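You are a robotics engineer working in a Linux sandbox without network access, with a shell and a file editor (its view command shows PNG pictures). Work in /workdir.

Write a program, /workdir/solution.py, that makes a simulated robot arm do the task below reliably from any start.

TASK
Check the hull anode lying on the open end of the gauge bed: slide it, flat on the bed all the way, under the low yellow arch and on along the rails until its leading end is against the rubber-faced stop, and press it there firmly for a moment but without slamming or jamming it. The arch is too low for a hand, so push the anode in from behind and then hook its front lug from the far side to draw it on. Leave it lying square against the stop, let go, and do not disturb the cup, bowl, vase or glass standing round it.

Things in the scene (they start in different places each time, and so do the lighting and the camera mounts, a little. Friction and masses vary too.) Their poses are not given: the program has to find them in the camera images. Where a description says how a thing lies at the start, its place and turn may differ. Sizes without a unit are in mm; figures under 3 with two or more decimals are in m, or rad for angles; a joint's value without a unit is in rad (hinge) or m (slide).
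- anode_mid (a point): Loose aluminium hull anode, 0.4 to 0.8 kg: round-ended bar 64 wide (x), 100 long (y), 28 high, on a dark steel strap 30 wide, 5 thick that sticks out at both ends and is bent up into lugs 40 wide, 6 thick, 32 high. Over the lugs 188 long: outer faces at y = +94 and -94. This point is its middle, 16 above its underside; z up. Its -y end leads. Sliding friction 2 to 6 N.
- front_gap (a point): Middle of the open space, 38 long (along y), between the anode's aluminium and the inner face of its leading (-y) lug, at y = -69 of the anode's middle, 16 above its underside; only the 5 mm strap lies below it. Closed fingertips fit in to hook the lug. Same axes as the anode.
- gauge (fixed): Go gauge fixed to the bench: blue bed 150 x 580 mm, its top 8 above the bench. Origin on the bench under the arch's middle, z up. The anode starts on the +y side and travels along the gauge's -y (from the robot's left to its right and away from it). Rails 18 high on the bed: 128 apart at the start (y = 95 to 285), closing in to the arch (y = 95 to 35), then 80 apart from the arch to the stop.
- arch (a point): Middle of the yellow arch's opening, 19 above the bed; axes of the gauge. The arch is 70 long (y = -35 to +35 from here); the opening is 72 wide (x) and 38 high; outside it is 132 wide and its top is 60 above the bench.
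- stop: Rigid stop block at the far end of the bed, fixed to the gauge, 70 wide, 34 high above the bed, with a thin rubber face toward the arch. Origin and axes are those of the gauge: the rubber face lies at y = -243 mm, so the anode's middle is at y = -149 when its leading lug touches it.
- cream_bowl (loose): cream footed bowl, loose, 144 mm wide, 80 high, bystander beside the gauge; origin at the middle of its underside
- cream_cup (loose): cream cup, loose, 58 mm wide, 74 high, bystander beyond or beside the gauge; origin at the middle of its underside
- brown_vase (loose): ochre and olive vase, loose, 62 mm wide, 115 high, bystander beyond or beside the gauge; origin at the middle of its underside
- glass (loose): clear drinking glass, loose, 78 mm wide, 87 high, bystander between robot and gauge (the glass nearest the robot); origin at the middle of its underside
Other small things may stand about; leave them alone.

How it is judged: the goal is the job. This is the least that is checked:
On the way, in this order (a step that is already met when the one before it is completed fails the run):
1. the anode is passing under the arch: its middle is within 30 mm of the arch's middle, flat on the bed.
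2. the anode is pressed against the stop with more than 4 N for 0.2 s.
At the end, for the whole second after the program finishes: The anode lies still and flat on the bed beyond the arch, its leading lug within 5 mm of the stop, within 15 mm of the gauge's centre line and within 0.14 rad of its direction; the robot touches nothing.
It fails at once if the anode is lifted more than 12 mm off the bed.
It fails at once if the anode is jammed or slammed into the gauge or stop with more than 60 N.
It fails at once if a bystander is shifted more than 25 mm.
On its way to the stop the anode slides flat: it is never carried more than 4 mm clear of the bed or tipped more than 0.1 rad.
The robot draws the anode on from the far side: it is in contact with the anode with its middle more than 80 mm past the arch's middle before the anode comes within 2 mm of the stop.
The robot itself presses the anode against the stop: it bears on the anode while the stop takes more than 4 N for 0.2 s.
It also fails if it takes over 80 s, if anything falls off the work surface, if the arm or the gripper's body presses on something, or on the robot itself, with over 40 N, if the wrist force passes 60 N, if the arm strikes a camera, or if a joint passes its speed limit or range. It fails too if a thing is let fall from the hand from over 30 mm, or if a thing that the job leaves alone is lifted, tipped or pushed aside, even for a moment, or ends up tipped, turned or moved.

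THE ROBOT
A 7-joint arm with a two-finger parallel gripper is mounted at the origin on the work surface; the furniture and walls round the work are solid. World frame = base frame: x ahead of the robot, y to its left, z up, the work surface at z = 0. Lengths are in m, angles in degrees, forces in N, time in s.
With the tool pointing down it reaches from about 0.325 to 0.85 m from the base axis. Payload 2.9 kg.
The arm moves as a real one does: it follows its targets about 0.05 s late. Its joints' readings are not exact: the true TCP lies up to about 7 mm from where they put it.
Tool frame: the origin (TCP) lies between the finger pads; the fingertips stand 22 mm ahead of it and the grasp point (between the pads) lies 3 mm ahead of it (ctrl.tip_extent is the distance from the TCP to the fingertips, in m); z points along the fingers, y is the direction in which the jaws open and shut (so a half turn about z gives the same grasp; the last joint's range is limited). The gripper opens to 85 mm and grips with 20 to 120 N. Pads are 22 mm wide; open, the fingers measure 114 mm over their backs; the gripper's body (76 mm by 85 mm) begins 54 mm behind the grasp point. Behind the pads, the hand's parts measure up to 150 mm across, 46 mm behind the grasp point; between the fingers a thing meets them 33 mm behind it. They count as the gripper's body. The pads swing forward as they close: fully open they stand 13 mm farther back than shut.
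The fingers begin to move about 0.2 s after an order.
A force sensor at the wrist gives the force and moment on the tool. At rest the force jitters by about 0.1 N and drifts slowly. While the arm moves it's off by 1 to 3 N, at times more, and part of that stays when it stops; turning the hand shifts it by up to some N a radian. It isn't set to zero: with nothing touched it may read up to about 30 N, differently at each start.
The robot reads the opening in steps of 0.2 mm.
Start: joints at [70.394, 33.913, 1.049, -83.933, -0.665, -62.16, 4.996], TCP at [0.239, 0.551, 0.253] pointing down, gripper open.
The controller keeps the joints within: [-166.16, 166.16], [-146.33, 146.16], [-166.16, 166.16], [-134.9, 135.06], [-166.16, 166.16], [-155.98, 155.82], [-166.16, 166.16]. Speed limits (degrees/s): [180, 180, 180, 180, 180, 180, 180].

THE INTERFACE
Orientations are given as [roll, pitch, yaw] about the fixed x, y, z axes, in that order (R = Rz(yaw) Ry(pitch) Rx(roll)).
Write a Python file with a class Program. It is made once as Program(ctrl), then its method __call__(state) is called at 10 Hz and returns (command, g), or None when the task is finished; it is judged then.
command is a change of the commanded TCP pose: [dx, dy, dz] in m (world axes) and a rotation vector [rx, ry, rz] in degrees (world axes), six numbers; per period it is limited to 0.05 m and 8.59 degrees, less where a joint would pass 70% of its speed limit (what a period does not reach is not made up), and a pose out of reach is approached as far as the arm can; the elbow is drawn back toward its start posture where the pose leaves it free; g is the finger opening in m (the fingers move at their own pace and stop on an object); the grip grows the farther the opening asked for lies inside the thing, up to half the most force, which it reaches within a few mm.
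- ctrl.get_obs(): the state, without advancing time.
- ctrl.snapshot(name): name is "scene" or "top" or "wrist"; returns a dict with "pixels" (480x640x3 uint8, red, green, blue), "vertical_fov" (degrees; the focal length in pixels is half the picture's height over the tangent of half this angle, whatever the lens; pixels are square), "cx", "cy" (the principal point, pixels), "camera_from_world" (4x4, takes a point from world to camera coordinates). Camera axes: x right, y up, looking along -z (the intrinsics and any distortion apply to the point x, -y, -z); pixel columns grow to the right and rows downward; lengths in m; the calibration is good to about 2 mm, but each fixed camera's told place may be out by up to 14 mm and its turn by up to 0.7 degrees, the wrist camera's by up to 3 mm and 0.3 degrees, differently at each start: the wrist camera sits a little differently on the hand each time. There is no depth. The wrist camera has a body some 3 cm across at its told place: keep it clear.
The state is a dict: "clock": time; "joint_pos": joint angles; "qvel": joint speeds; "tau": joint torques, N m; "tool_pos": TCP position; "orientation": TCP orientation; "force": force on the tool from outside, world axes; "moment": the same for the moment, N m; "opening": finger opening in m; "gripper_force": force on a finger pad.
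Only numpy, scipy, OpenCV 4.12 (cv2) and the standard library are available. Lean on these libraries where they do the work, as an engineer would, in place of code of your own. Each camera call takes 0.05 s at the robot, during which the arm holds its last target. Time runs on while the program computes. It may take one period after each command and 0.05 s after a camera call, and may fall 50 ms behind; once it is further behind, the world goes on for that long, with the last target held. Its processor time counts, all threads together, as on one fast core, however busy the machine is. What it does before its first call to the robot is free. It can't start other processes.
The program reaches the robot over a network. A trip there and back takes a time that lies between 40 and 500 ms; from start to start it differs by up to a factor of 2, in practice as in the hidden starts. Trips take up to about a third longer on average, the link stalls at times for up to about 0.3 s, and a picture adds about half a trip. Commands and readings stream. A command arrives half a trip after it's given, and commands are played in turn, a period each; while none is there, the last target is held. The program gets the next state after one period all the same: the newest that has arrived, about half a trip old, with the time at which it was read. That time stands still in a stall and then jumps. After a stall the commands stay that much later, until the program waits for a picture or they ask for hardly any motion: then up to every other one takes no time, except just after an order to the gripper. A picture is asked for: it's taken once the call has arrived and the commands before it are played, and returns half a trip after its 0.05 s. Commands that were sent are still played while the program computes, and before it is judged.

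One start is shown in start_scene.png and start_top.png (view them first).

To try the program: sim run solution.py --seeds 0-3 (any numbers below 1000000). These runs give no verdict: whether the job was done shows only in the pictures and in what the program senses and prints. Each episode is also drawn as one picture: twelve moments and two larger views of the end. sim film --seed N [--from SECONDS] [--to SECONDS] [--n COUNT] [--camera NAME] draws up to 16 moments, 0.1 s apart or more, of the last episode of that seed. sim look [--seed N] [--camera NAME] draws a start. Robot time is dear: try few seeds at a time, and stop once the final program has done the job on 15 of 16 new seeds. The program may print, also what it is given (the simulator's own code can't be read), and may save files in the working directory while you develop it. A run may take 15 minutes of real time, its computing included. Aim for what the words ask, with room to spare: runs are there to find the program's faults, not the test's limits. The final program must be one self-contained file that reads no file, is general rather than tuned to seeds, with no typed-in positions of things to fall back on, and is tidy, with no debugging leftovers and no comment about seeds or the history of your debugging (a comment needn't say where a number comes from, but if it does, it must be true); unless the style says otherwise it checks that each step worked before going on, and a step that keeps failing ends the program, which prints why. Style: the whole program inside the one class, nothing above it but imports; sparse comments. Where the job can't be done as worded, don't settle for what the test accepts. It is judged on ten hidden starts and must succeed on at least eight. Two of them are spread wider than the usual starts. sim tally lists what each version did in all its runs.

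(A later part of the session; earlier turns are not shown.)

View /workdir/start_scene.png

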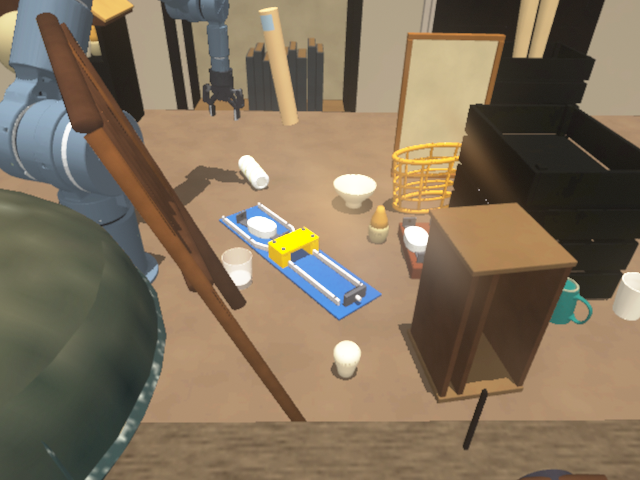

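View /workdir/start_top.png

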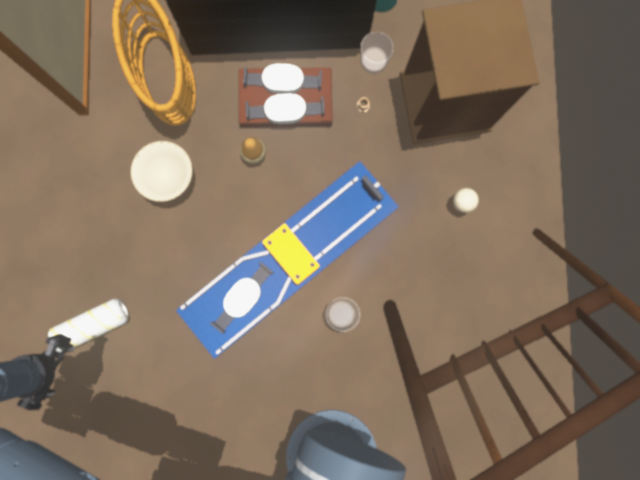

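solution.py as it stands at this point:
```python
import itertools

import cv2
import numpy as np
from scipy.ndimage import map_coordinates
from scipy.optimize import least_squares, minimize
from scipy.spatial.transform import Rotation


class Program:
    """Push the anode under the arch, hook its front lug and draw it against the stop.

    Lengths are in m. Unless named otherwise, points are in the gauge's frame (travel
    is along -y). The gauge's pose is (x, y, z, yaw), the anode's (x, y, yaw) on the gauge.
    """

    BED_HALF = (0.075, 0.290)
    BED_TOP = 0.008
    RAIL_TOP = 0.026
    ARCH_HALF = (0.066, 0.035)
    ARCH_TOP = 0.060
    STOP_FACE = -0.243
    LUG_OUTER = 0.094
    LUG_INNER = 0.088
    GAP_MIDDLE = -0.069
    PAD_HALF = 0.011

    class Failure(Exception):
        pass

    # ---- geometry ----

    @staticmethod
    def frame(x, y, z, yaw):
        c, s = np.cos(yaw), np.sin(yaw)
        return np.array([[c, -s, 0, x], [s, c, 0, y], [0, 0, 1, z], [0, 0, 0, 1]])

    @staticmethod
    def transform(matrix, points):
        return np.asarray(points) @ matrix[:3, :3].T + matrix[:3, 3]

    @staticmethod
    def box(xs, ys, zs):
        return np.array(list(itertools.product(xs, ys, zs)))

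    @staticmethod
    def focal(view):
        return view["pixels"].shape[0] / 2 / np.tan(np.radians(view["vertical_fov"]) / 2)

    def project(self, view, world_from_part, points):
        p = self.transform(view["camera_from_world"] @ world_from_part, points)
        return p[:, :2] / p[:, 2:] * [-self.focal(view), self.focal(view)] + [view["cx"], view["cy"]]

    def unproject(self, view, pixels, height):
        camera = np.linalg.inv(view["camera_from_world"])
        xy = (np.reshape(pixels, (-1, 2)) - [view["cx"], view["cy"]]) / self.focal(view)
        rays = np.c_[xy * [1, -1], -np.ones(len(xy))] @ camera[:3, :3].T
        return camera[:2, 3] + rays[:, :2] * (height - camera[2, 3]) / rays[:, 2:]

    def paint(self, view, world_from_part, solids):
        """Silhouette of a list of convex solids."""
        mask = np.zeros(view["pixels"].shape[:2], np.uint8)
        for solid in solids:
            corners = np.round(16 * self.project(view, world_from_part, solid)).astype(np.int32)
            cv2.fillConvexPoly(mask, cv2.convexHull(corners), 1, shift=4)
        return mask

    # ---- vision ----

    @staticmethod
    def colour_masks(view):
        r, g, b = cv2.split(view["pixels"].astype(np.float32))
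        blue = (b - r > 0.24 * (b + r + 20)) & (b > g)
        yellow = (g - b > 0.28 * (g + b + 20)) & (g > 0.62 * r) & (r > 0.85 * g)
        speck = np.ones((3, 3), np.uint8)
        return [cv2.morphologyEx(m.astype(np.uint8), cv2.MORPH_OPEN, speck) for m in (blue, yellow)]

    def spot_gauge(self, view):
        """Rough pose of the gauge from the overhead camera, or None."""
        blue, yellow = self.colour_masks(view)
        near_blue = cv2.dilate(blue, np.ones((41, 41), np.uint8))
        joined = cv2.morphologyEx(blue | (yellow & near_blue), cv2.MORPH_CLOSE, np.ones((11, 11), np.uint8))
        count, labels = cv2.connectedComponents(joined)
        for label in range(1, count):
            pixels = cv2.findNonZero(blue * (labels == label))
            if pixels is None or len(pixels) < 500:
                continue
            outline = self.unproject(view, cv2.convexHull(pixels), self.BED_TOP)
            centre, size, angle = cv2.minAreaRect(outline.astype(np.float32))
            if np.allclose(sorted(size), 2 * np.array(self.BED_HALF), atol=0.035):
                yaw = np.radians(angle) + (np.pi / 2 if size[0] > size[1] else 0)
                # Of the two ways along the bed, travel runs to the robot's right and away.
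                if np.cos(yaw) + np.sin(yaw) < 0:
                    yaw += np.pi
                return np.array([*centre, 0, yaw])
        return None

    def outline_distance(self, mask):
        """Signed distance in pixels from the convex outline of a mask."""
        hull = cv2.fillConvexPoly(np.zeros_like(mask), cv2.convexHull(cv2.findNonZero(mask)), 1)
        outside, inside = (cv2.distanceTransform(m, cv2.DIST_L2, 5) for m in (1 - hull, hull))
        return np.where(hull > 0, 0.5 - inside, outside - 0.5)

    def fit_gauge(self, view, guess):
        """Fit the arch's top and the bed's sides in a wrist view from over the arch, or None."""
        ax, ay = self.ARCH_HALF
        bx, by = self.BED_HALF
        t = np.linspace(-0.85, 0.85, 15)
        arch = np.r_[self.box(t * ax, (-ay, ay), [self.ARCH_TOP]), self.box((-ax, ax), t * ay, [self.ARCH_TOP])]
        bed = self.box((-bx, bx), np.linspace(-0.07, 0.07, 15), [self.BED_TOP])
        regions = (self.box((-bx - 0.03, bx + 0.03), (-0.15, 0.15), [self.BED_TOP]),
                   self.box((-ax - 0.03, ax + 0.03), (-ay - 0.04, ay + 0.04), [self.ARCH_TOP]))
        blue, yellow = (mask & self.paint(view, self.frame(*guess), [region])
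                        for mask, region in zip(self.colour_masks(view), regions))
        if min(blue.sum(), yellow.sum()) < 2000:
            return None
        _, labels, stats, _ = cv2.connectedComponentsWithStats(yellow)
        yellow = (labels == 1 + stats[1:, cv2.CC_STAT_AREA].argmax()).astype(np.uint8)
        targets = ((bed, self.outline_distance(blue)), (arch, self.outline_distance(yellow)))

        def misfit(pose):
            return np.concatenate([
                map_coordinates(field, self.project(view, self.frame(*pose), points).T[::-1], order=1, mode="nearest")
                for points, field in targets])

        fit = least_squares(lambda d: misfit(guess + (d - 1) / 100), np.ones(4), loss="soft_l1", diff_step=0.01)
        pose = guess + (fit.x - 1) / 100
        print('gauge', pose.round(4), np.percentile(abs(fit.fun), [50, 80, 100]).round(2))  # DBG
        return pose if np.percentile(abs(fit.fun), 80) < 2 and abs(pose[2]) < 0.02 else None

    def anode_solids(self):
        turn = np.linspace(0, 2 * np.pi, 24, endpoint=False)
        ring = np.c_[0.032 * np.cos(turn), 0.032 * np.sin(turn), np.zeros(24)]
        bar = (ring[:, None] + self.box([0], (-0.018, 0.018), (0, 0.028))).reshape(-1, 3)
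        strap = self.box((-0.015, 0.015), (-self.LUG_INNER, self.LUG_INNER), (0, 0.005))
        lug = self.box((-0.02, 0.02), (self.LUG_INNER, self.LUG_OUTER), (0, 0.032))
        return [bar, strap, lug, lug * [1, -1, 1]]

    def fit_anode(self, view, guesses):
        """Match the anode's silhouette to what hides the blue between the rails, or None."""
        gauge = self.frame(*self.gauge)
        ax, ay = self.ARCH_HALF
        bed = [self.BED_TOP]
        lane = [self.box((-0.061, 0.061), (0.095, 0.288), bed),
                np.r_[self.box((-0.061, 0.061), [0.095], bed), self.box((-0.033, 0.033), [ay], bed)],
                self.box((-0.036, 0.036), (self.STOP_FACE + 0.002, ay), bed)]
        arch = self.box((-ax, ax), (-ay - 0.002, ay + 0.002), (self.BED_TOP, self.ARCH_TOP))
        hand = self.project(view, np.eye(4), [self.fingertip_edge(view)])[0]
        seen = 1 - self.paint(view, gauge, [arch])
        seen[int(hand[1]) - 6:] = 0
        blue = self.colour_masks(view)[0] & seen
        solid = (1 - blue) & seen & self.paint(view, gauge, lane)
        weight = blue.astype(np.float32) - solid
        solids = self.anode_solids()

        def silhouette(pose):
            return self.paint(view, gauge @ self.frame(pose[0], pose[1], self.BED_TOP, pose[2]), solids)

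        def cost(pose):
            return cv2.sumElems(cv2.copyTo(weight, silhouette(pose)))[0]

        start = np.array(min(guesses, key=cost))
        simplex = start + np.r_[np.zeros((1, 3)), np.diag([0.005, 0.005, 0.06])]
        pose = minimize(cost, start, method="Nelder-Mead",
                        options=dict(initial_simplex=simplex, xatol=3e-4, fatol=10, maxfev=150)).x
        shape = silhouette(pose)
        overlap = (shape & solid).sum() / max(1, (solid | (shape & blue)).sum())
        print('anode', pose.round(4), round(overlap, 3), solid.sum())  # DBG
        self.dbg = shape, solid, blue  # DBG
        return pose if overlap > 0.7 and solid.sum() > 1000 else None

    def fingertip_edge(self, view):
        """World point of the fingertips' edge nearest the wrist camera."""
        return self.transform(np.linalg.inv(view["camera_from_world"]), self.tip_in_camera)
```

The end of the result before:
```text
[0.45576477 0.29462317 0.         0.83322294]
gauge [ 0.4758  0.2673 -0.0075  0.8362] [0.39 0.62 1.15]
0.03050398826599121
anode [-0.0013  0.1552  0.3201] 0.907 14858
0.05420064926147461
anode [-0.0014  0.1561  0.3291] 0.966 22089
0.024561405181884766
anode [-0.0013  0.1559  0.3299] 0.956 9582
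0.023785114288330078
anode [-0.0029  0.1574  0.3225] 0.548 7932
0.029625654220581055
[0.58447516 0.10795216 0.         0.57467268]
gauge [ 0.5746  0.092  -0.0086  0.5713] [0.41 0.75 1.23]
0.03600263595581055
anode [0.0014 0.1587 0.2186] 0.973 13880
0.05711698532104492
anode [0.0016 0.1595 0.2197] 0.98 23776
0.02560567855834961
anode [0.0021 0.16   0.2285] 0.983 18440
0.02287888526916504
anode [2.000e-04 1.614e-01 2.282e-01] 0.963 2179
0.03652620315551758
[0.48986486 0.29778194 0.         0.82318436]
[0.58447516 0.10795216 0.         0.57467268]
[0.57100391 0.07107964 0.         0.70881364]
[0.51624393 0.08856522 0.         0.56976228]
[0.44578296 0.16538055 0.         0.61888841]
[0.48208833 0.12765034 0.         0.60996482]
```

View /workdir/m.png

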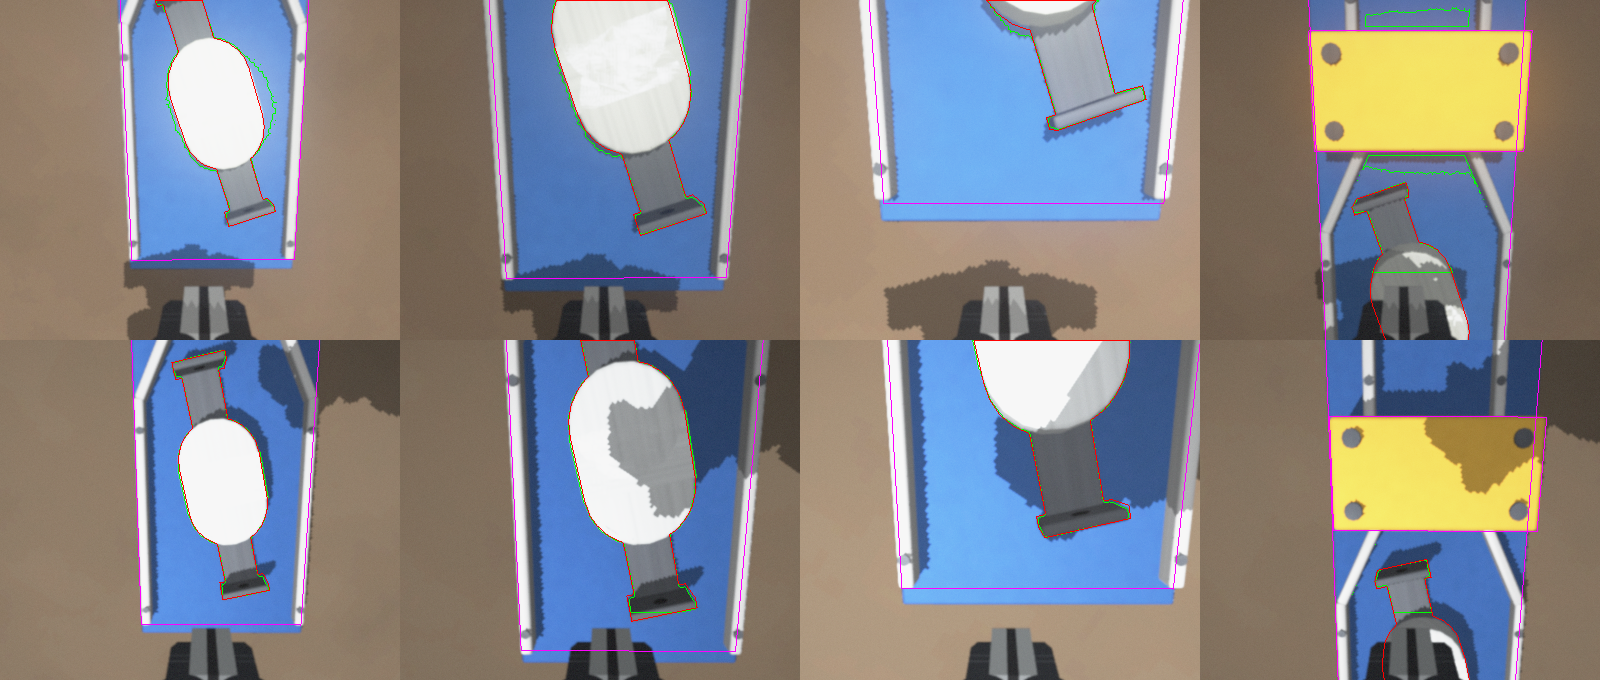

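```bash
cd /workdir; cat > tri.py <<'E'
import pickle,glob,numpy as np,cv2,time
from solution import Program
from scipy.optimize import least_squares
P=Program()
def blob(d,uv,r):
    im=d['pixels'].astype(float); x,y=np.round(uv).astype(int)
    return uv
def corner(d,uv):
    im=d['pixels'].astype(np.float32); g=((im[...,2]-im[...,0])/(im[...,2]+im[...,0]+20)).astype(np.float32)
    return cv2.cornerSubPix(cv2.GaussianBlur(g,(0,0),.7),np.float32([uv]),(5,5),(-1,-1),(3,50,.01))[0]
def tri(obs):
    f=least_squares(lambda p:np.concatenate([P.project(d,np.eye(4),[p])[0]-uv for d,uv in obs]),[.4,.3,0]); return f.x,f.fun
pts=[dict(a=[(0,250,267),(1,225,289),(2,201,220)],b=[(0,412,267),(1,443,289),(2,479,220)]),
dict(a=[(0,262,292),(1,244,322),(2,223,263)],b=[(0,422,292),(1,457,322),(2,493,264)])]
G=[[ 0.4758,0.2673,0,0.8362],[ 0.5746,0.092,0,0.5713]]
for f,pp,g in zip(sorted(glob.glob('data/survey*')),pts,G):
    rec,log=pickle.load(open(f,'rb'))
    W=[d for d in rec if d['name']=='wrist'][1:]
    Ti=np.linalg.inv(P.frame(*g))
    for k,v in pp.items():
        p,r=tri([(W[i],corner(W[i],(x,y))) for i,x,y in v]); print(k,P.transform(Ti,p).round(4),r.round(1))
    # arch bolts
    B=[]
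    for d in W[3:5]:
        y=P.colour_masks(d)[1]; cs,h=cv2.findContours(y,cv2.RETR_CCOMP,1)
        c=[cv2.moments(c) for c,hh in zip(cs,h[0]) if hh[3]>=0 and cv2.contourArea(c)>100]
        c=sorted([(m['m10']/m['m00'],m['m01']/m['m00']) for m in c],key=lambda p:(p[0]>330,p[1])); B.append(c); print(np.round(c,1))
    if len(B[0])==len(B[1]):
      for a,b in zip(*B):
        p,r=tri([(W[3],a),(W[4],b)]); print(P.transform(Ti,p).round(4),r.round(1))
    for d in W:
        s=d['state']; from scipy.spatial.transform import Rotation as R
        r=R.from_euler('xyz',s['orientation'],degrees=True); print(r.inv().apply(np.linalg.inv(d['camera_from_world'])[:3,3]-s['tool_pos']).round(4))
    for y,x in((5,380),(175,330),(165,330),(200,350)): print(W[3]['pixels'][y,x])
    for y,x in((100,388),(100,395),(190,365),(100,284)): print(W[0]['pixels'][y,x])
    print(W[2]['pixels'][70,390],W[2]['pixels'][110,420])
E
python3 tri.py
```

```text
a [ 0.077   0.2992 -0.0006] [ 0.   0.7 -0.5 -0.2  0.4 -0.2]
b [-0.0732  0.299   0.0003] [ 0.3  0.5 -0.3 -0.2  0.  -0.2]
[[250.6  53. ]
 [253.6 130.6]
 [428.5  52.8]
 [423.9 130.2]]
[[257.7 219.3]
 [260.1 283.2]
 [419.1 219.6]
 [415.3 283.7]]
[ 0.0517 -0.0217  0.059 ] [ 0.6 -0.  -0.7  0. ]
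[0.0519 0.0222 0.0578] [ 0.7 -0.  -0.7  0. ]
[-0.0517 -0.0216  0.0593] [ 0.4  0.  -0.4 -0. ]
[-0.0517  0.0222  0.0589] [ 0.5  0.  -0.5 -0. ]
[ 0.0663 -0.0028 -0.1193]
[ 0.0663 -0.0027 -0.1187]
[ 0.0662 -0.0026 -0.1193]
[ 0.0663 -0.0027 -0.1193]
[ 0.0665 -0.0027 -0.1195]
[ 0.0664 -0.0028 -0.1194]
[ 96 116 168]
[ 98 118 171]
[108 121 171]
[ 83 115 173]
[139 175 229]
[135 172 228]
[147 155 162]
[131 168 227]
[161 169 180] [162 169 184]
a [ 0.0748  0.2994 -0.0026] [-0.2  1.2 -0.4 -0.2  0.4 -0.5]
b [-0.0752  0.2982 -0.    ] [-0.   1.   0.1 -0.3 -0.1 -0.3]
[[270.9  97.6]
 [273.1 170.9]
 [443.5  97.7]
 [438.4 170.8]]
[[275.6 254.4]
 [277.1 315.3]
 [432.7 255.2]
 [428.3 316.3]]
[ 0.0523 -0.0221  0.057 ] [ 0.2 -0.  -0.2  0. ]
[0.0521 0.0219 0.0563] [ 0.1 -0.  -0.2  0. ]
[-0.0513 -0.0224  0.0578] [-0. -0.  0.  0.]
[-0.0515  0.0213  0.0579] [-0. -0.  0.  0.]
[ 0.0663 -0.0027 -0.1192]
[ 0.0663 -0.0028 -0.1187]
[ 0.0662 -0.0029 -0.1194]
[ 0.0663 -0.0027 -0.1193]
[ 0.0658 -0.0031 -0.1195]
[ 0.0662 -0.0022 -0.1193]
[ 68 110 176]
[247 233 104]
[247 231 103]
[ 71 112 184]
[ 76 119 194]
[ 79 123 202]
[246 246 246]
[ 88 137 221]
[198 202 204] [ 62  92 139]
```

```bash
cd /workdir; python3 - <<'E'
s=open('solution.py').read()
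s=s.replace("blue = (b - r > 0.24 *","blue = (b - r > 0.16 *")
s=s.replace('''    PAD_HALF = 0.011

    class Failure(Exception):
        pass
''','''    PAD_HALF = 0.011

    PERIOD = 0.1
    TIP_OVER_BED = 0.015
    CLEAR_HEIGHT = 0.16
    PUSH_END = 0.075
    SNAG_FORCE = 16.0
    TOUCH_FORCE = 7.0
    PRESS_FORCE = 18.0
    TRIES = 3

    class Failure(Exception):
        pass

    def __init__(self, ctrl):
        self.ctrl = ctrl
        self.work_height = self.BED_TOP + self.TIP_OVER_BED + ctrl.tip_extent
        self.state = None
        self.gauge = None
        self.anode = None
        self.tip_in_camera = None
        self.force_zero = np.zeros(3)
        self.sight_error = 0.0
        self.steps = self.job()
        self.log, self.views = [], []  # DBG

    def __call__(self, state):
        self.state = state
        try:
            c = next(self.steps)  # DBG
            if self.gauge is not None: self.log.append((state['clock'], self.hand(), self.load(), c, state))  # DBG
            return c, 0.0  # DBG
            return next(self.steps), 0.0
        except self.Failure as reason:
            print(f"Stopped: {reason}")
        except StopIteration:
            print("Done: the anode was pressed against the stop and lies there.")
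        import pickle, time; pickle.dump((self.log, self.views, self.gauge), open(f'data/run_{int(time.time()*1000)}.pkl', 'wb'))  # DBG
        return None

    # ---- the job ----

    def job(self):
        yield from self.find_gauge()
        yield from self.push_in()
        yield from self.draw_on()

    def find_gauge(self):
        for _ in range(self.TRIES):
            self.gauge = self.spot_gauge(self.ctrl.snapshot("top"))
            if self.gauge is not None:
                break
        else:
            raise self.Failure("the gauge is not in the overhead picture")
        good_fits = 0
        for height in (0.22, 0.18, 0.20, 0.17):
            yield from self.move([0, 0.058, height], 0.2)
            pose = self.fit_gauge(self.wrist_view(), self.gauge)
            if pose is not None:
                self.gauge = pose
                good_fits += 1
            if good_fits == 2:
                return
        raise self.Failure("the wrist camera cannot make out the arch")

    def find_anode(self, hand_y, likely_ys):
        guesses = self.box(np.linspace(-0.02, 0.02, 5), likely_ys, np.linspace(-0.4, 0.4, 7))
        for height in (0.20, 0.17, 0.23):
            yield from self.move([0, hand_y, height], 0.15)
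            self.anode = self.fit_anode(self.wrist_view(), guesses)
            if self.anode is not None:
                return
        raise self.Failure("the anode cannot be made out on the bed")

    def push_in(self):
        hand_y, likely_ys = 0.205, np.linspace(0.11, 0.22, 8)
        for _ in range(self.TRIES):
            yield from self.find_anode(hand_y, likely_ys)
            behind = self.on_anode(self.LUG_OUTER + self.PAD_HALF + 0.016)
            arrived = (yield from self.lower_at(behind)) and (yield from self.steer())
            reached = self.hand()[1]
            yield from self.withdraw()
            if arrived:
                felt = reached - self.PAD_HALF - self.LUG_OUTER
                yield from self.find_anode(felt - 0.01, felt + np.linspace(-0.01, 0.01, 3))
                print('felt', felt, 'seen', self.anode)  # DBG
                if abs(felt - self.anode[1]) < 0.012:
                    # Where the fingers left the anode corrects the camera's mounting error.
                    self.sight_error = np.clip(self.anode[1] - felt, -0.005, 0.005)
                    return
            hand_y, likely_ys = self.anode[1] + 0.05, self.anode[1] + np.linspace(-0.04, 0.02, 5)
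        raise self.Failure("the anode will not go in under the arch")

    def steer(self):
        """Push the rear lug up to the arch in short strokes that line the anode up with the opening."""
        reach = self.LUG_OUTER + self.PAD_HALF
        while self.hand()[1] > self.PUSH_END + 0.004:
            hand = self.hand()
            expected = np.array([self.anode[0], min(self.anode[1], hand[1] - reach), self.anode[2]])
            pose = self.fit_anode(self.wrist_view(), [expected, expected * [0.5, 1, 0.5]])
            if pose is None:
                return False
            self.anode = pose
            lug = self.on_anode(reach)
            print('  hand', hand.round(4), 'lug', lug.round(4), self.load().round(1), self.state['clock'])  # DBG
            if abs(hand[0] - lug[0]) > 0.018:
                return False
            if hand[1] - lug[1] > 0.008:
                goal = lug
            elif pose[1] > 0.045:
                # Like a reversing trailer, the anode swings about a point just ahead of its middle.
                wanted = np.clip(2.2 * self.on_anode(-0.02)[0], -0.02, 0.02)
                stroke = 0.015 if pose[1] > 0.11 else 0.025
                goal = [hand[0] + np.clip(wanted - lug[0], -0.015, 0.015), hand[1] - stroke]
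            else:
                goal = [hand[0] - lug[0], self.PUSH_END]
                return (yield from self.slide([*goal, self.work_height], 0.025, self.SNAG_FORCE))
            if not (yield from self.slide([*goal, self.work_height], 0.025, self.SNAG_FORCE)):
                return False
        return True

    def draw_on(self):
        home = self.STOP_FACE + self.LUG_OUTER
        for _ in range(self.TRIES):
            gap = self.on_anode(self.GAP_MIDDLE) - [0, self.sight_error]
            pressed = (yield from self.lower_at(gap)) and (yield from self.draw_and_press(gap[0]))
            last_y = min(self.anode[1], self.hand()[1] + self.LUG_INNER - self.PAD_HALF)
            yield from self.withdraw()
            yield from self.find_anode(last_y - 0.005, last_y + np.linspace(-0.01, 0.01, 3))
            x, y, yaw = self.anode
            if pressed and abs(y - home) < 0.004 and abs(x) < 0.01 and abs(yaw) < 0.08:
                return
        raise self.Failure("the anode could not be seated against the stop")

    def draw_and_press(self, x):
        contact = self.STOP_FACE + self.LUG_OUTER - self.LUG_INNER + self.PAD_HALF - self.sight_error
        if self.hand()[1] > contact + 0.012:
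            if not (yield from self.slide([x / 2, contact + 0.008, self.work_height], 0.03, self.SNAG_FORCE)):
                return False
        yield from self.slide([x / 2, contact - 0.012, self.work_height], 0.004, self.PRESS_FORCE - 6)
        for _ in range(12):
            print('press', self.hand().round(4), round(contact, 4), self.load().round(1), self.state['clock'])  # DBG
            if self.load()[1] > self.PRESS_FORCE - 2:
                yield from self.wait(0.8)
                return self.load()[1] > self.PRESS_FORCE - 6 and abs(self.hand()[1] - contact) < 0.01
            yield np.r_[self.frame(*self.gauge)[:3, 1] * -0.0006, np.zeros(3)]
            yield from self.settle()
        return False

    # ---- motion ----

    def hand(self):
        return self.transform(np.linalg.inv(self.frame(*self.gauge)), self.state["tool_pos"])

    def load(self):
        return (self.state["force"] - self.force_zero) @ self.frame(*self.gauge)[:3, :3]

    def on_anode(self, y):
        """Point on the anode's long axis."""
        return self.anode[:2] + y * np.array([-np.sin(self.anode[2]), np.cos(self.anode[2])])

    def tool_rotation(self):
        return Rotation.from_euler("xyz", self.state["orientation"], degrees=True)

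    def way_to(self, point):
        """Change of pose that takes the hand to a point: pointing down, camera leading."""
        shift = self.transform(self.frame(*self.gauge), point) - self.state["tool_pos"]
        upright = Rotation.from_euler("xyz", [np.pi, 0, self.gauge[3] - np.pi / 2])
        return np.r_[shift, (upright * self.tool_rotation().inv()).as_rotvec(degrees=True)]

    def wait(self, seconds):
        end = self.state["clock"] + seconds
        while self.state["clock"] < end:
            yield np.zeros(6)

    def settle(self):
        yield from self.wait(0.35)
        for _ in range(10):
            before = self.state["tool_pos"]
            yield from self.wait(0.05)
            if np.linalg.norm(self.state["tool_pos"] - before) < 0.0004:
                return

    def move(self, point, speed):
        """Smooth move through free space."""
        way = self.way_to(point)
        seconds = max(1.5 * np.linalg.norm(way[:3]) / speed, np.linalg.norm(way[3:]) / 40, 0.5)
        phase = np.linspace(0, np.pi, int(seconds / self.PERIOD) + 1)
        for share in -np.diff(np.cos(phase)) / 2:
            yield share * way
        yield from self.settle()

    def slide(self, point, speed, force_limit):
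        """Straight move that ends early, returning False, when the hand meets the force limit."""
        way = self.way_to(point)
        way[3:] = 0
        count = max(2, int(np.ceil(np.linalg.norm(way) / speed / self.PERIOD)))
        for _ in range(count):
            clock = self.state["clock"]
            yield way / count
            # Do not feed on blind while the link stalls.
            while self.state["clock"] == clock:
                yield np.zeros(6)
            if np.linalg.norm(self.load()) > force_limit:
                print('guard', self.hand().round(4), self.load().round(1))  # DBG
                if speed > 0.01:
                    yield -3 * way / count
                yield from self.settle()
                return False
        yield from self.settle()
        return np.linalg.norm(self.load()) < force_limit

    def lower_at(self, xy):
        """Bring the fingertips down to working height; False if they land on something."""
        above = [*xy, self.work_height + 0.032]
        yield from self.move([*xy, self.CLEAR_HEIGHT], 0.15)
        yield from self.move(above, 0.12)
        for _ in range(3):
            print('lower', (self.hand() - above).round(4))  # DBG
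            if np.linalg.norm((self.hand() - above)[:2]) < 0.0012:
                break
            yield from self.move(above, 0.05)
        self.force_zero = np.array(self.state["force"])
        clear = yield from self.slide([*xy, self.work_height], 0.02, self.TOUCH_FORCE)
        print('down', (self.hand() - [*xy, self.work_height]).round(4), self.load().round(1), self.state['clock'])  # DBG
        return clear

    def withdraw(self):
        """Ease off the lug, then go straight up."""
        if self.hand()[2] < self.work_height + 0.006:
            yield from self.move(self.hand() + [0, 0.008, 0], 0.02)
        print('eased', self.hand().round(4), self.load().round(1))  # DBG
        yield from self.move([*self.hand()[:2], self.CLEAR_HEIGHT], 0.1)
''')
s=s.replace('''    # ---- vision ----
''','''    # ---- vision ----

    def wrist_view(self):
        view = self.ctrl.snapshot("wrist")
        edge = self.state["tool_pos"] + self.tool_rotation().apply([self.PAD_HALF, 0, self.ctrl.tip_extent])
        view["fingertip_row"] = int(self.project(view, np.eye(4), [edge])[0, 1])
        self.views.append((view, self.gauge, self.anode))  # DBG
        return view
''')
s=s.replace('''        hand = self.project(view, np.eye(4), [self.fingertip_edge(view)])[0]
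''','').replace('seen[int(hand[1]) - 6:] = 0','seen[view["fingertip_row"] - 8:] = 0').replace("        self.tip_in_camera = None\n","")
s=s[:s.index("\n    def fingertip_edge")]
s=s.replace('''(self.box((-bx - 0.03, bx + 0.03), (-0.15, 0.15), [self.BED_TOP]),
                   self.box((-ax - 0.03, ax + 0.03), (-ay - 0.04, ay + 0.04), [self.ARCH_TOP]))''','''(self.box((-bx - 0.05, bx + 0.05), (-0.15, 0.15), [self.BED_TOP]),
                   self.box((-ax - 0.05, ax + 0.05), (-ay - 0.05, ay + 0.05), [self.ARCH_TOP]))''')
s=s.replace('''        targets = ((bed''','''        guess = np.r_[self.unproject(view, cv2.minAreaRect(cv2.findNonZero(yellow))[0], self.ARCH_TOP)[0], guess[2:]]
        targets = ((bed''')
s=s.replace("        bx, by = self.BED_HALF\n","        bx = self.BED_HALF[0]\n")
s=s.replace("        self.dbg = shape, solid, blue  # DBG\n","        view['dbg'] = shape, solid  # DBG\n")
open('solution.py','w').write(s)
E
sim run solution.py --seeds 1
```

```text
seed 1: ran (55.49 s)
  peaks (forces smoothed over 0.04 s; joint_speed as a share of its limit): {'wrist_N': 21.17, 'joint_speed': 0.22}
  printed:
    gauge [ 0.4763  0.267  -0.0063  0.8361] [0.36 0.65 1.27]
    gauge [ 0.4755  0.2672 -0.0066  0.8348] [0.35 0.64 1.14]
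    anode [-0.0017  0.1556  0.3191] 0.978 19408
    lower [ 0.     -0.0012 -0.0005]
    down [-0.0002  0.0001  0.0001] [ 0.3 -0.   0.1] 13.3417
    anode [-0.0014  0.1564  0.3268] 0.981 37071
      hand [-0.0398  0.2706  0.0451] lug [-0.0351  0.2558] [ 0.3 -0.   0.1] 13.3417
    anode [-2.000e-04  1.537e-01  3.080e-01] 0.981 43322
      hand [-0.0335  0.2557  0.0457] lug [-0.032   0.2537] [ 0.3 -0.  -0.1] 14.7667
    anode [0.0036 0.137  0.2122] 0.982 42040
      hand [-0.0194  0.2403  0.0448] lug [-0.0185  0.2396] [ 0.1 -0.   0. ] 16.3833
    anode [0.0061 0.121  0.0844] 0.982 40914
      hand [-0.0044  0.2254  0.045 ] lug [-0.0027  0.2256] [0.  0.3 0.1] 18.0
    anode [ 0.008   0.1056 -0.0553] 0.983 40631
      hand [0.0106 0.2103 0.045 ] lug [0.0138 0.2105] [-0.2  0.1 -0. ] 19.625
    anode [ 0.0082  0.0803 -0.0501] 0.982 40966
      hand [0.0107 0.1852 0.0441] lug [0.0135 0.1852] [0.  0.2 0.1] 21.45
    anode [ 0.0058  0.0554 -0.1004] 0.983 40410
      hand [0.0145 0.16   0.0462] lug [0.0163 0.1599] [-0.1 -0.1  0.1] 23.375
    anode [ 0.0037  0.0309 -0.0362] 0.985 35761
      hand [0.0059 0.1357 0.0448] lug [0.0075 0.1358] [ 0.2 -0.2  0.2] 25.3
    eased [-0.0001  0.083   0.0464] [0.2 0.1 0. ]
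    anode [ 0.0014 -0.0297  0.0171] 0.975 7532
    felt -0.030481774500536032 seen [ 0.00139836 -0.02973048  0.01712456]
    lower [0.0002 0.     0.0011]
    down [0.0002 0.0005 0.0001] [ 0.2 -0.1  0.7] 38.7667
    guard [ 0.001  -0.2243  0.0453] [-1.   9.8  8.1]
    press [ 0.001  -0.2243  0.0453] -0.2268 [-1.6 12.1 10.7] 46.275
    press [ 0.001  -0.2244  0.0453] -0.2268 [-1.8 14.1 13.1] 46.8667
    press [ 0.001  -0.2244  0.0453] -0.2268 [-2.  14.7  9.5] 47.4667
    press [ 0.001  -0.2244  0.0453] -0.2268 [-0.8 17.2 10.9] 48.0667
    eased [ 0.001  -0.2218  0.0456] [-0.  -0.   0.4]
    anode [ 0.0038 -0.1472  0.0056] 0.986 12980
    Done: the anode was pressed against the stop and lies there.
seed 1 drawn, picture: /workdir/pics/film_3_1.png
1 run
```

```bash
cd /workdir; cat > plot.py <<'E'
import pickle,glob,sys,numpy as np,cv2
n=int(sys.argv[1]); rows=[]
for f in sorted(glob.glob('data/run*'))[-n:]:
    log,views,g=pickle.load(open(f,'rb'))
    im=np.full((240,1600,3),255,np.uint8)
    t=np.array([l[0] for l in log]); H=np.array([l[1] for l in log]); F=np.array([l[2] for l in log])
    for v in range(-10,35,5): cv2.line(im,(0,180-v*5),(1600,180-v*5),(0,0,0) if v==0 else (220,220,220))
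    for x in range(0,80,5): cv2.putText(im,str(x),(x*22,235),0,.4,(0,0,0))
    low=H[:,2]<.07
    for y,c in ((F[:,0],(0,0,255)),(F[:,1],(0,160,0)),(F[:,2],(255,0,0)),(np.clip((H[:,2]-.045)*1000,-10,8)+25,(200,0,200)),(H[:,1]*100,(150,150,150))):
        cv2.polylines(im,[np.c_[t*22,180-y*5].astype(np.int32)],False,c)
    rows.append(im)
cv2.imwrite('p.png',np.vstack(rows))
ims=[]
for v,_,_ in views:
    im=v['pixels'][...,::-1].copy()
    if 'dbg' in v: cv2.drawContours(im,cv2.findContours(v['dbg'][0],1,1)[0],-1,(0,0,255),1)
    ims.append(im[:380,130:510])
while len(ims)%5: ims.append(ims[0]*0)
cv2.imwrite('m.png',np.vstack([np.hstack(ims[i:i+5]) for i in range(0,len(ims),5)]))
E
python3 plot.py 1; python3 -c "
import pickle,glob
log,_,_=pickle.load(open(sorted(glob.glob('data/run*'))[-1],'rb'))
for l in log:
    if 41<l[0]<50.5: print(round(l[0],2),(l[1]*1000).round(1),l[2].round(1),l[4]['moment'].round(2),l[4]['opening'])
"
```

View /workdir/p.png

View /workdir/m.png

View /workdir/pics/film_3_1.png

```text
41.08 [   1.9 -162.3   45.5] [ 0.4  1.4 -0.8] [ 0.18  0.26 -0.1 ] 0.0
41.17 [   1.8 -165.3   45.5] [ 0.2  0.7 -1.4] [ 0.19  0.26 -0.1 ] 0.0
41.27 [   1.8 -168.    45.5] [ 0.2  1.1 -1. ] [ 0.18  0.25 -0.1 ] 0.0
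41.38 [   1.8 -171.3   45.5] [-0.   1.2 -0.2] [ 0.19  0.25 -0.1 ] 0.0
41.48 [   1.7 -174.3   45.5] [-0.4  1.1 -0.2] [ 0.18  0.25 -0.1 ] 0.0
41.57 [   1.7 -177.    45.5] [-0.4  0.8 -0.4] [ 0.19  0.25 -0.11] 0.0
41.67 [   1.7 -180.    45.5] [ 0.3  1.7 -1.7] [ 0.18  0.24 -0.11] 0.0
41.77 [   1.6 -183.2   45.5] [ 0.2  1.5 -1.2] [ 0.18  0.25 -0.1 ] 0.0
41.87 [   1.6 -186.    45.5] [-0.4  0.8 -0.8] [ 0.18  0.25 -0.1 ] 0.0
41.97 [   1.5 -189.    45.5] [-0.1  1.  -0.9] [ 0.18  0.25 -0.1 ] 0.0
42.08 [   1.5 -192.2   45.5] [-0.7  1.2 -0.7] [ 0.18  0.25 -0.1 ] 0.0
42.17 [   1.5 -195.2   45.5] [-0.1  1.1 -0.8] [ 0.18  0.25 -0.11] 0.0
42.27 [   1.4 -198.    45.5] [ 0.1  0.9 -0.8] [ 0.18  0.25 -0.1 ] 0.0
42.37 [   1.4 -201.    45.5] [ 0.   1.1 -1. ] [ 0.18  0.25 -0.1 ] 0.0
42.47 [   1.3 -203.9   45.5] [-0.   0.8 -1.3] [ 0.19  0.26 -0.1 ] 0.0
42.57 [   1.3 -206.9   45.5] [ 0.5  1.8 -0.7] [ 0.19  0.25 -0.1 ] 0.0
42.67 [   1.3 -209.9   45.5] [ 0.1  1.7 -0.7] [ 0.19  0.25 -0.1 ] 0.0
42.77 [   1.2 -212.9   45.5] [-0.   1.1 -1.3] [ 0.19  0.25 -0.11] 0.0
42.87 [   1.2 -215.9   45.5] [-0.3  0.9 -1.7] [ 0.19  0.25 -0.11] 0.0
42.98 [   1.2 -219.2   45.5] [ 0.   0.7 -0.7] [ 0.19  0.23 -0.1 ] 0.0
43.07 [   0.9 -220.2   45.5] [-0.9 -0.4  0.1] [-0.02  0.08 -0.1 ] 0.0
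43.17 [   1.4 -219.8   45.6] [-0.   0.6  0.2] [ 0.04  0.07 -0.1 ] 0.0
43.27 [   1.  -220.2   45.6] [-0.2 -0.2  0.1] [-0.01  0.06 -0.11] 0.0
43.37 [   1.3 -219.8   45.5] [0.1 0.1 0.4] [ 0.03  0.06 -0.11] 0.0
43.47 [   1.1 -220.2   45.6] [-0.1 -0.   0.1] [ 0.01  0.06 -0.11] 0.0
43.57 [   1.7 -219.5   45.4] [-0.1  0.1  0.2] [ 0.02  0.06 -0.11] 0.0
43.67 [   1.9 -219.2   45.4] [ 0.  -0.1  0.1] [ 0.02  0.06 -0.1 ] 0.0
43.77 [   1.8 -219.3   45.4] [-0.  -0.1  0.1] [ 0.01  0.06 -0.1 ] 0.0
43.87 [   1.8 -219.6   45.5] [ 0.  -0.2  0.1] [ 0.02  0.05 -0.1 ] 0.0
43.97 [   1.7 -219.7   45.4] [-0.  -0.1  0.3] [ 0.01  0.06 -0.1 ] 0.0
44.08 [   1.8 -219.6   45.5] [-0.2 -0.2  0.3] [ 0.02  0.06 -0.1 ] 0.0
44.17 [   1.7 -219.7   45.4] [-0.  -0.1  0.3] [ 0.02  0.06 -0.11] 0.0
44.27 [   1.8 -219.7   45.4] [-0.1  0.2  0.2] [ 0.03  0.05 -0.1 ] 0.0
44.37 [   0.9 -220.1   45.3] [-0.   0.1  0.2] [ 0.02  0.06 -0.11] 0.0
44.47 [ 1.000e-01 -2.204e+02  4.530e+01] [0.4 1.6 1.6] [ 0.26  0.23 -0.1 ] -0.0
44.58 [ 1.000e-01 -2.206e+02  4.530e+01] [0.3 1.5 1.5] [ 0.28  0.28 -0.1 ] -0.0
44.67 [ 2.000e-01 -2.212e+02  4.540e+01] [-0.3  1.2 -1.3] [ 0.16  0.25 -0.1 ] 0.0
44.77 [   1.  -222.4   46. ] [-0.1  1.  -1.2] [ 0.14  0.26 -0.11] 0.0
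44.88 [   1.4 -223.3   46.3] [ 0.1  0.3 -1. ] [ 0.16  0.19 -0.1 ] 0.0
44.97 [   1.  -223.6   46.4] [-0.3  1.7  1.9] [ 0.27  0.35 -0.09] 0.0
45.07 [   1.  -223.7   45.6] [-0.   1.8  2. ] [ 0.27  0.3  -0.09] 0.0
45.17 [   1.  -224.    45.3] [0.1 1.9 2.1] [ 0.26  0.33 -0.1 ] 0.0
45.27 [   1.  -224.2   45.3] [-0.7  3.6  3.2] [ 0.38  0.65 -0.1 ] 0.0
45.38 [   1.  -224.2   45.3] [-1.1  5.1  4.7] [ 0.55  0.93 -0.09] 0.0
45.47 [   1.  -224.2   45.3] [-0.2  5.9  4.1] [ 0.75  0.93 -0.09] 0.0
45.57 [   1.  -224.3   45.3] [-0.5  7.3  5.9] [ 0.95  1.2  -0.09] 0.0
45.67 [   1.  -224.3   45.3] [-0.8  8.7  7. ] [ 1.06  1.4  -0.09] 0.0
45.77 [   1.  -224.3   45.3] [-1.   9.8  8.1] [ 1.18  1.58 -0.09] 0.0
45.88 [   1.  -224.3   45.3] [-1.3 11.   9.5] [ 1.31  1.8  -0.09] 0.0
45.98 [   1.  -224.3   45.3] [-1.4 12.2 10.8] [ 1.44  2.   -0.09] 0.0
46.07 [   1.  -224.3   45.3] [-1.7 12.  10.7] [ 1.36  1.97 -0.09] 0.0
46.17 [   1.  -224.3   45.3] [-1.7 12.2 10.8] [ 1.39  1.98 -0.1 ] 0.0
46.27 [   1.  -224.3   45.3] [-1.6 12.1 10.7] [ 1.4   1.98 -0.09] 0.0
46.37 [   1.  -224.3   45.3] [-1.5 12.1 10.6] [ 1.4   1.98 -0.09] 0.0
46.48 [   1.  -224.3   45.3] [-1.6 12.  10.7] [ 1.39  1.98 -0.1 ] 0.0
46.57 [   1.  -224.4   45.3] [-1.  13.9 11.2] [ 1.73  2.16 -0.09] 0.0
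46.67 [   1.  -224.4   45.3] [-1.9 14.1 12.9] [ 1.59  2.3  -0.1 ] 0.0
46.77 [   1.  -224.4   45.3] [-2.  14.1 13.1] [ 1.6   2.31 -0.1 ] 0.0
46.87 [   1.  -224.4   45.3] [-1.8 14.1 13.1] [ 1.62  2.32 -0.09] 0.0
46.97 [   1.  -224.4   45.3] [-1.9 14.2 13.2] [ 1.65  2.33 -0.1 ] 0.0
47.08 [   1.  -224.4   45.3] [-1.7 14.5 13.2] [ 1.66  2.34 -0.09] 0.0
47.17 [   1.  -224.4   45.3] [-1.  16.2 10.2] [ 2.04  2.56 -0.09] 0.0
47.27 [   1.  -224.4   45.3] [-2.  14.4  9.2] [ 1.65  2.38 -0.1 ] 0.0
47.38 [   1.  -224.4   45.3] [-2.  14.5  9.7] [ 1.67  2.42 -0.09] 0.0
47.47 [   1.  -224.4   45.3] [-2.  14.7  9.5] [ 1.71  2.43 -0.1 ] 0.0
47.58 [   1.  -224.4   45.3] [-1.9 14.8  9.7] [ 1.73  2.43 -0.09] 0.0
47.67 [   1.  -224.4   45.3] [-1.8 14.8  9.8] [ 1.74  2.44 -0.1 ] 0.0
47.77 [   1.  -224.4   45.3] [-0.6 17.6 10.9] [ 2.24  2.64 -0.08] 0.0
47.87 [   1.  -224.4   45.3] [-0.8 17.2 10.9] [ 2.18  2.63 -0.08] 0.0
47.97 [   1.  -224.4   45.3] [-0.8 17.2 10.8] [ 2.21  2.64 -0.08] 0.0
48.07 [   1.  -224.4   45.3] [-0.8 17.2 10.9] [ 2.24  2.64 -0.08] 0.0
48.17 [   1.  -224.4   45.3] [-0.6 17.2 10.9] [ 2.23  2.64 -0.08] 0.0
48.27 [   1.  -224.4   45.3] [-0.8 17.1 10.9] [ 2.23  2.64 -0.08] 0.0
48.38 [   1.  -224.4   45.3] [-0.7 17.2 11. ] [ 2.22  2.64 -0.08] 0.0
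48.47 [   1.  -224.4   45.3] [-1.8 16.9 12.1] [ 2.01  2.73 -0.09] 0.0
48.57 [   1.  -224.4   45.3] [-2.4 16.7 12.1] [ 1.94  2.79 -0.1 ] 0.0
48.67 [   1.  -224.4   45.3] [-2.6 16.7 12. ] [ 1.87  2.77 -0.1 ] 0.0
48.77 [   1.  -224.4   45.3] [-2.2 16.8 12.1] [ 1.91  2.79 -0.1 ] 0.0
48.87 [   1.  -224.4   45.3] [-2.1 17.  12.2] [ 1.96  2.81 -0.09] 0.0
48.98 [   1.  -224.4   45.3] [-2.1 17.  12.2] [ 1.97  2.8  -0.1 ] 0.0
49.07 [   1.  -224.4   45.3] [-2.2 16.8 12.1] [ 1.96  2.8  -0.1 ] 0.0
49.17 [   1.  -224.4   45.3] [-2.1 17.  12.1] [ 1.96  2.8  -0.1 ] 0.0
49.27 [   1.  -224.4   45.3] [-2.2 16.9 12.1] [ 1.95  2.79 -0.1 ] 0.0
49.37 [   1.1 -224.4   45.3] [-2.1 16.8 11.7] [ 1.98  2.78 -0.09] 0.0
49.47 [   1.2 -224.2   45.2] [-1.6  3.4  3.4] [ 0.27  0.71 -0.11] 0.0
49.57 [   1. -224.   44.] [ 0.  -0.1  0.1] [ 0.01  0.05 -0.1 ] 0.0
49.67 [-1.000e-01 -2.231e+02  4.330e+01] [-0.7 -0.4 -0.3] [ 0.    0.06 -0.11] 0.0
49.77 [  -0.6 -221.8   42.6] [-0.2 -0.5  0.1] [ 0.02  0.07 -0.1 ] 0.0
49.87 [  -0.3 -221.4   42.6] [ 0.  -0.2  0.6] [ 0.02  0.06 -0.1 ] 0.0
49.97 [  -0.4 -220.9   42.4] [-0.1 -0.   0.5] [ 0.02  0.07 -0.11] 0.0
50.07 [  -0.3 -220.8   42.8] [ 0.1  0.1 -0.1] [ 0.02  0.08 -0.1 ] 0.0
50.17 [   0.6 -221.4   44.6] [ 0.2 -0.2  0.1] [ 0.02  0.07 -0.1 ] 0.0
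50.27 [   0.9 -221.7   45.4] [ 0.  -0.2  0.1] [ 0.02  0.06 -0.1 ] 0.0
50.37 [   1.  -221.8   45.6] [-0.  -0.   0.4] [ 0.02  0.07 -0.1 ] 0.0
50.48 [   1.  -221.8   45.6] [-0.  -0.   0.3] [ 0.01  0.06 -0.1 ] 0.0
```

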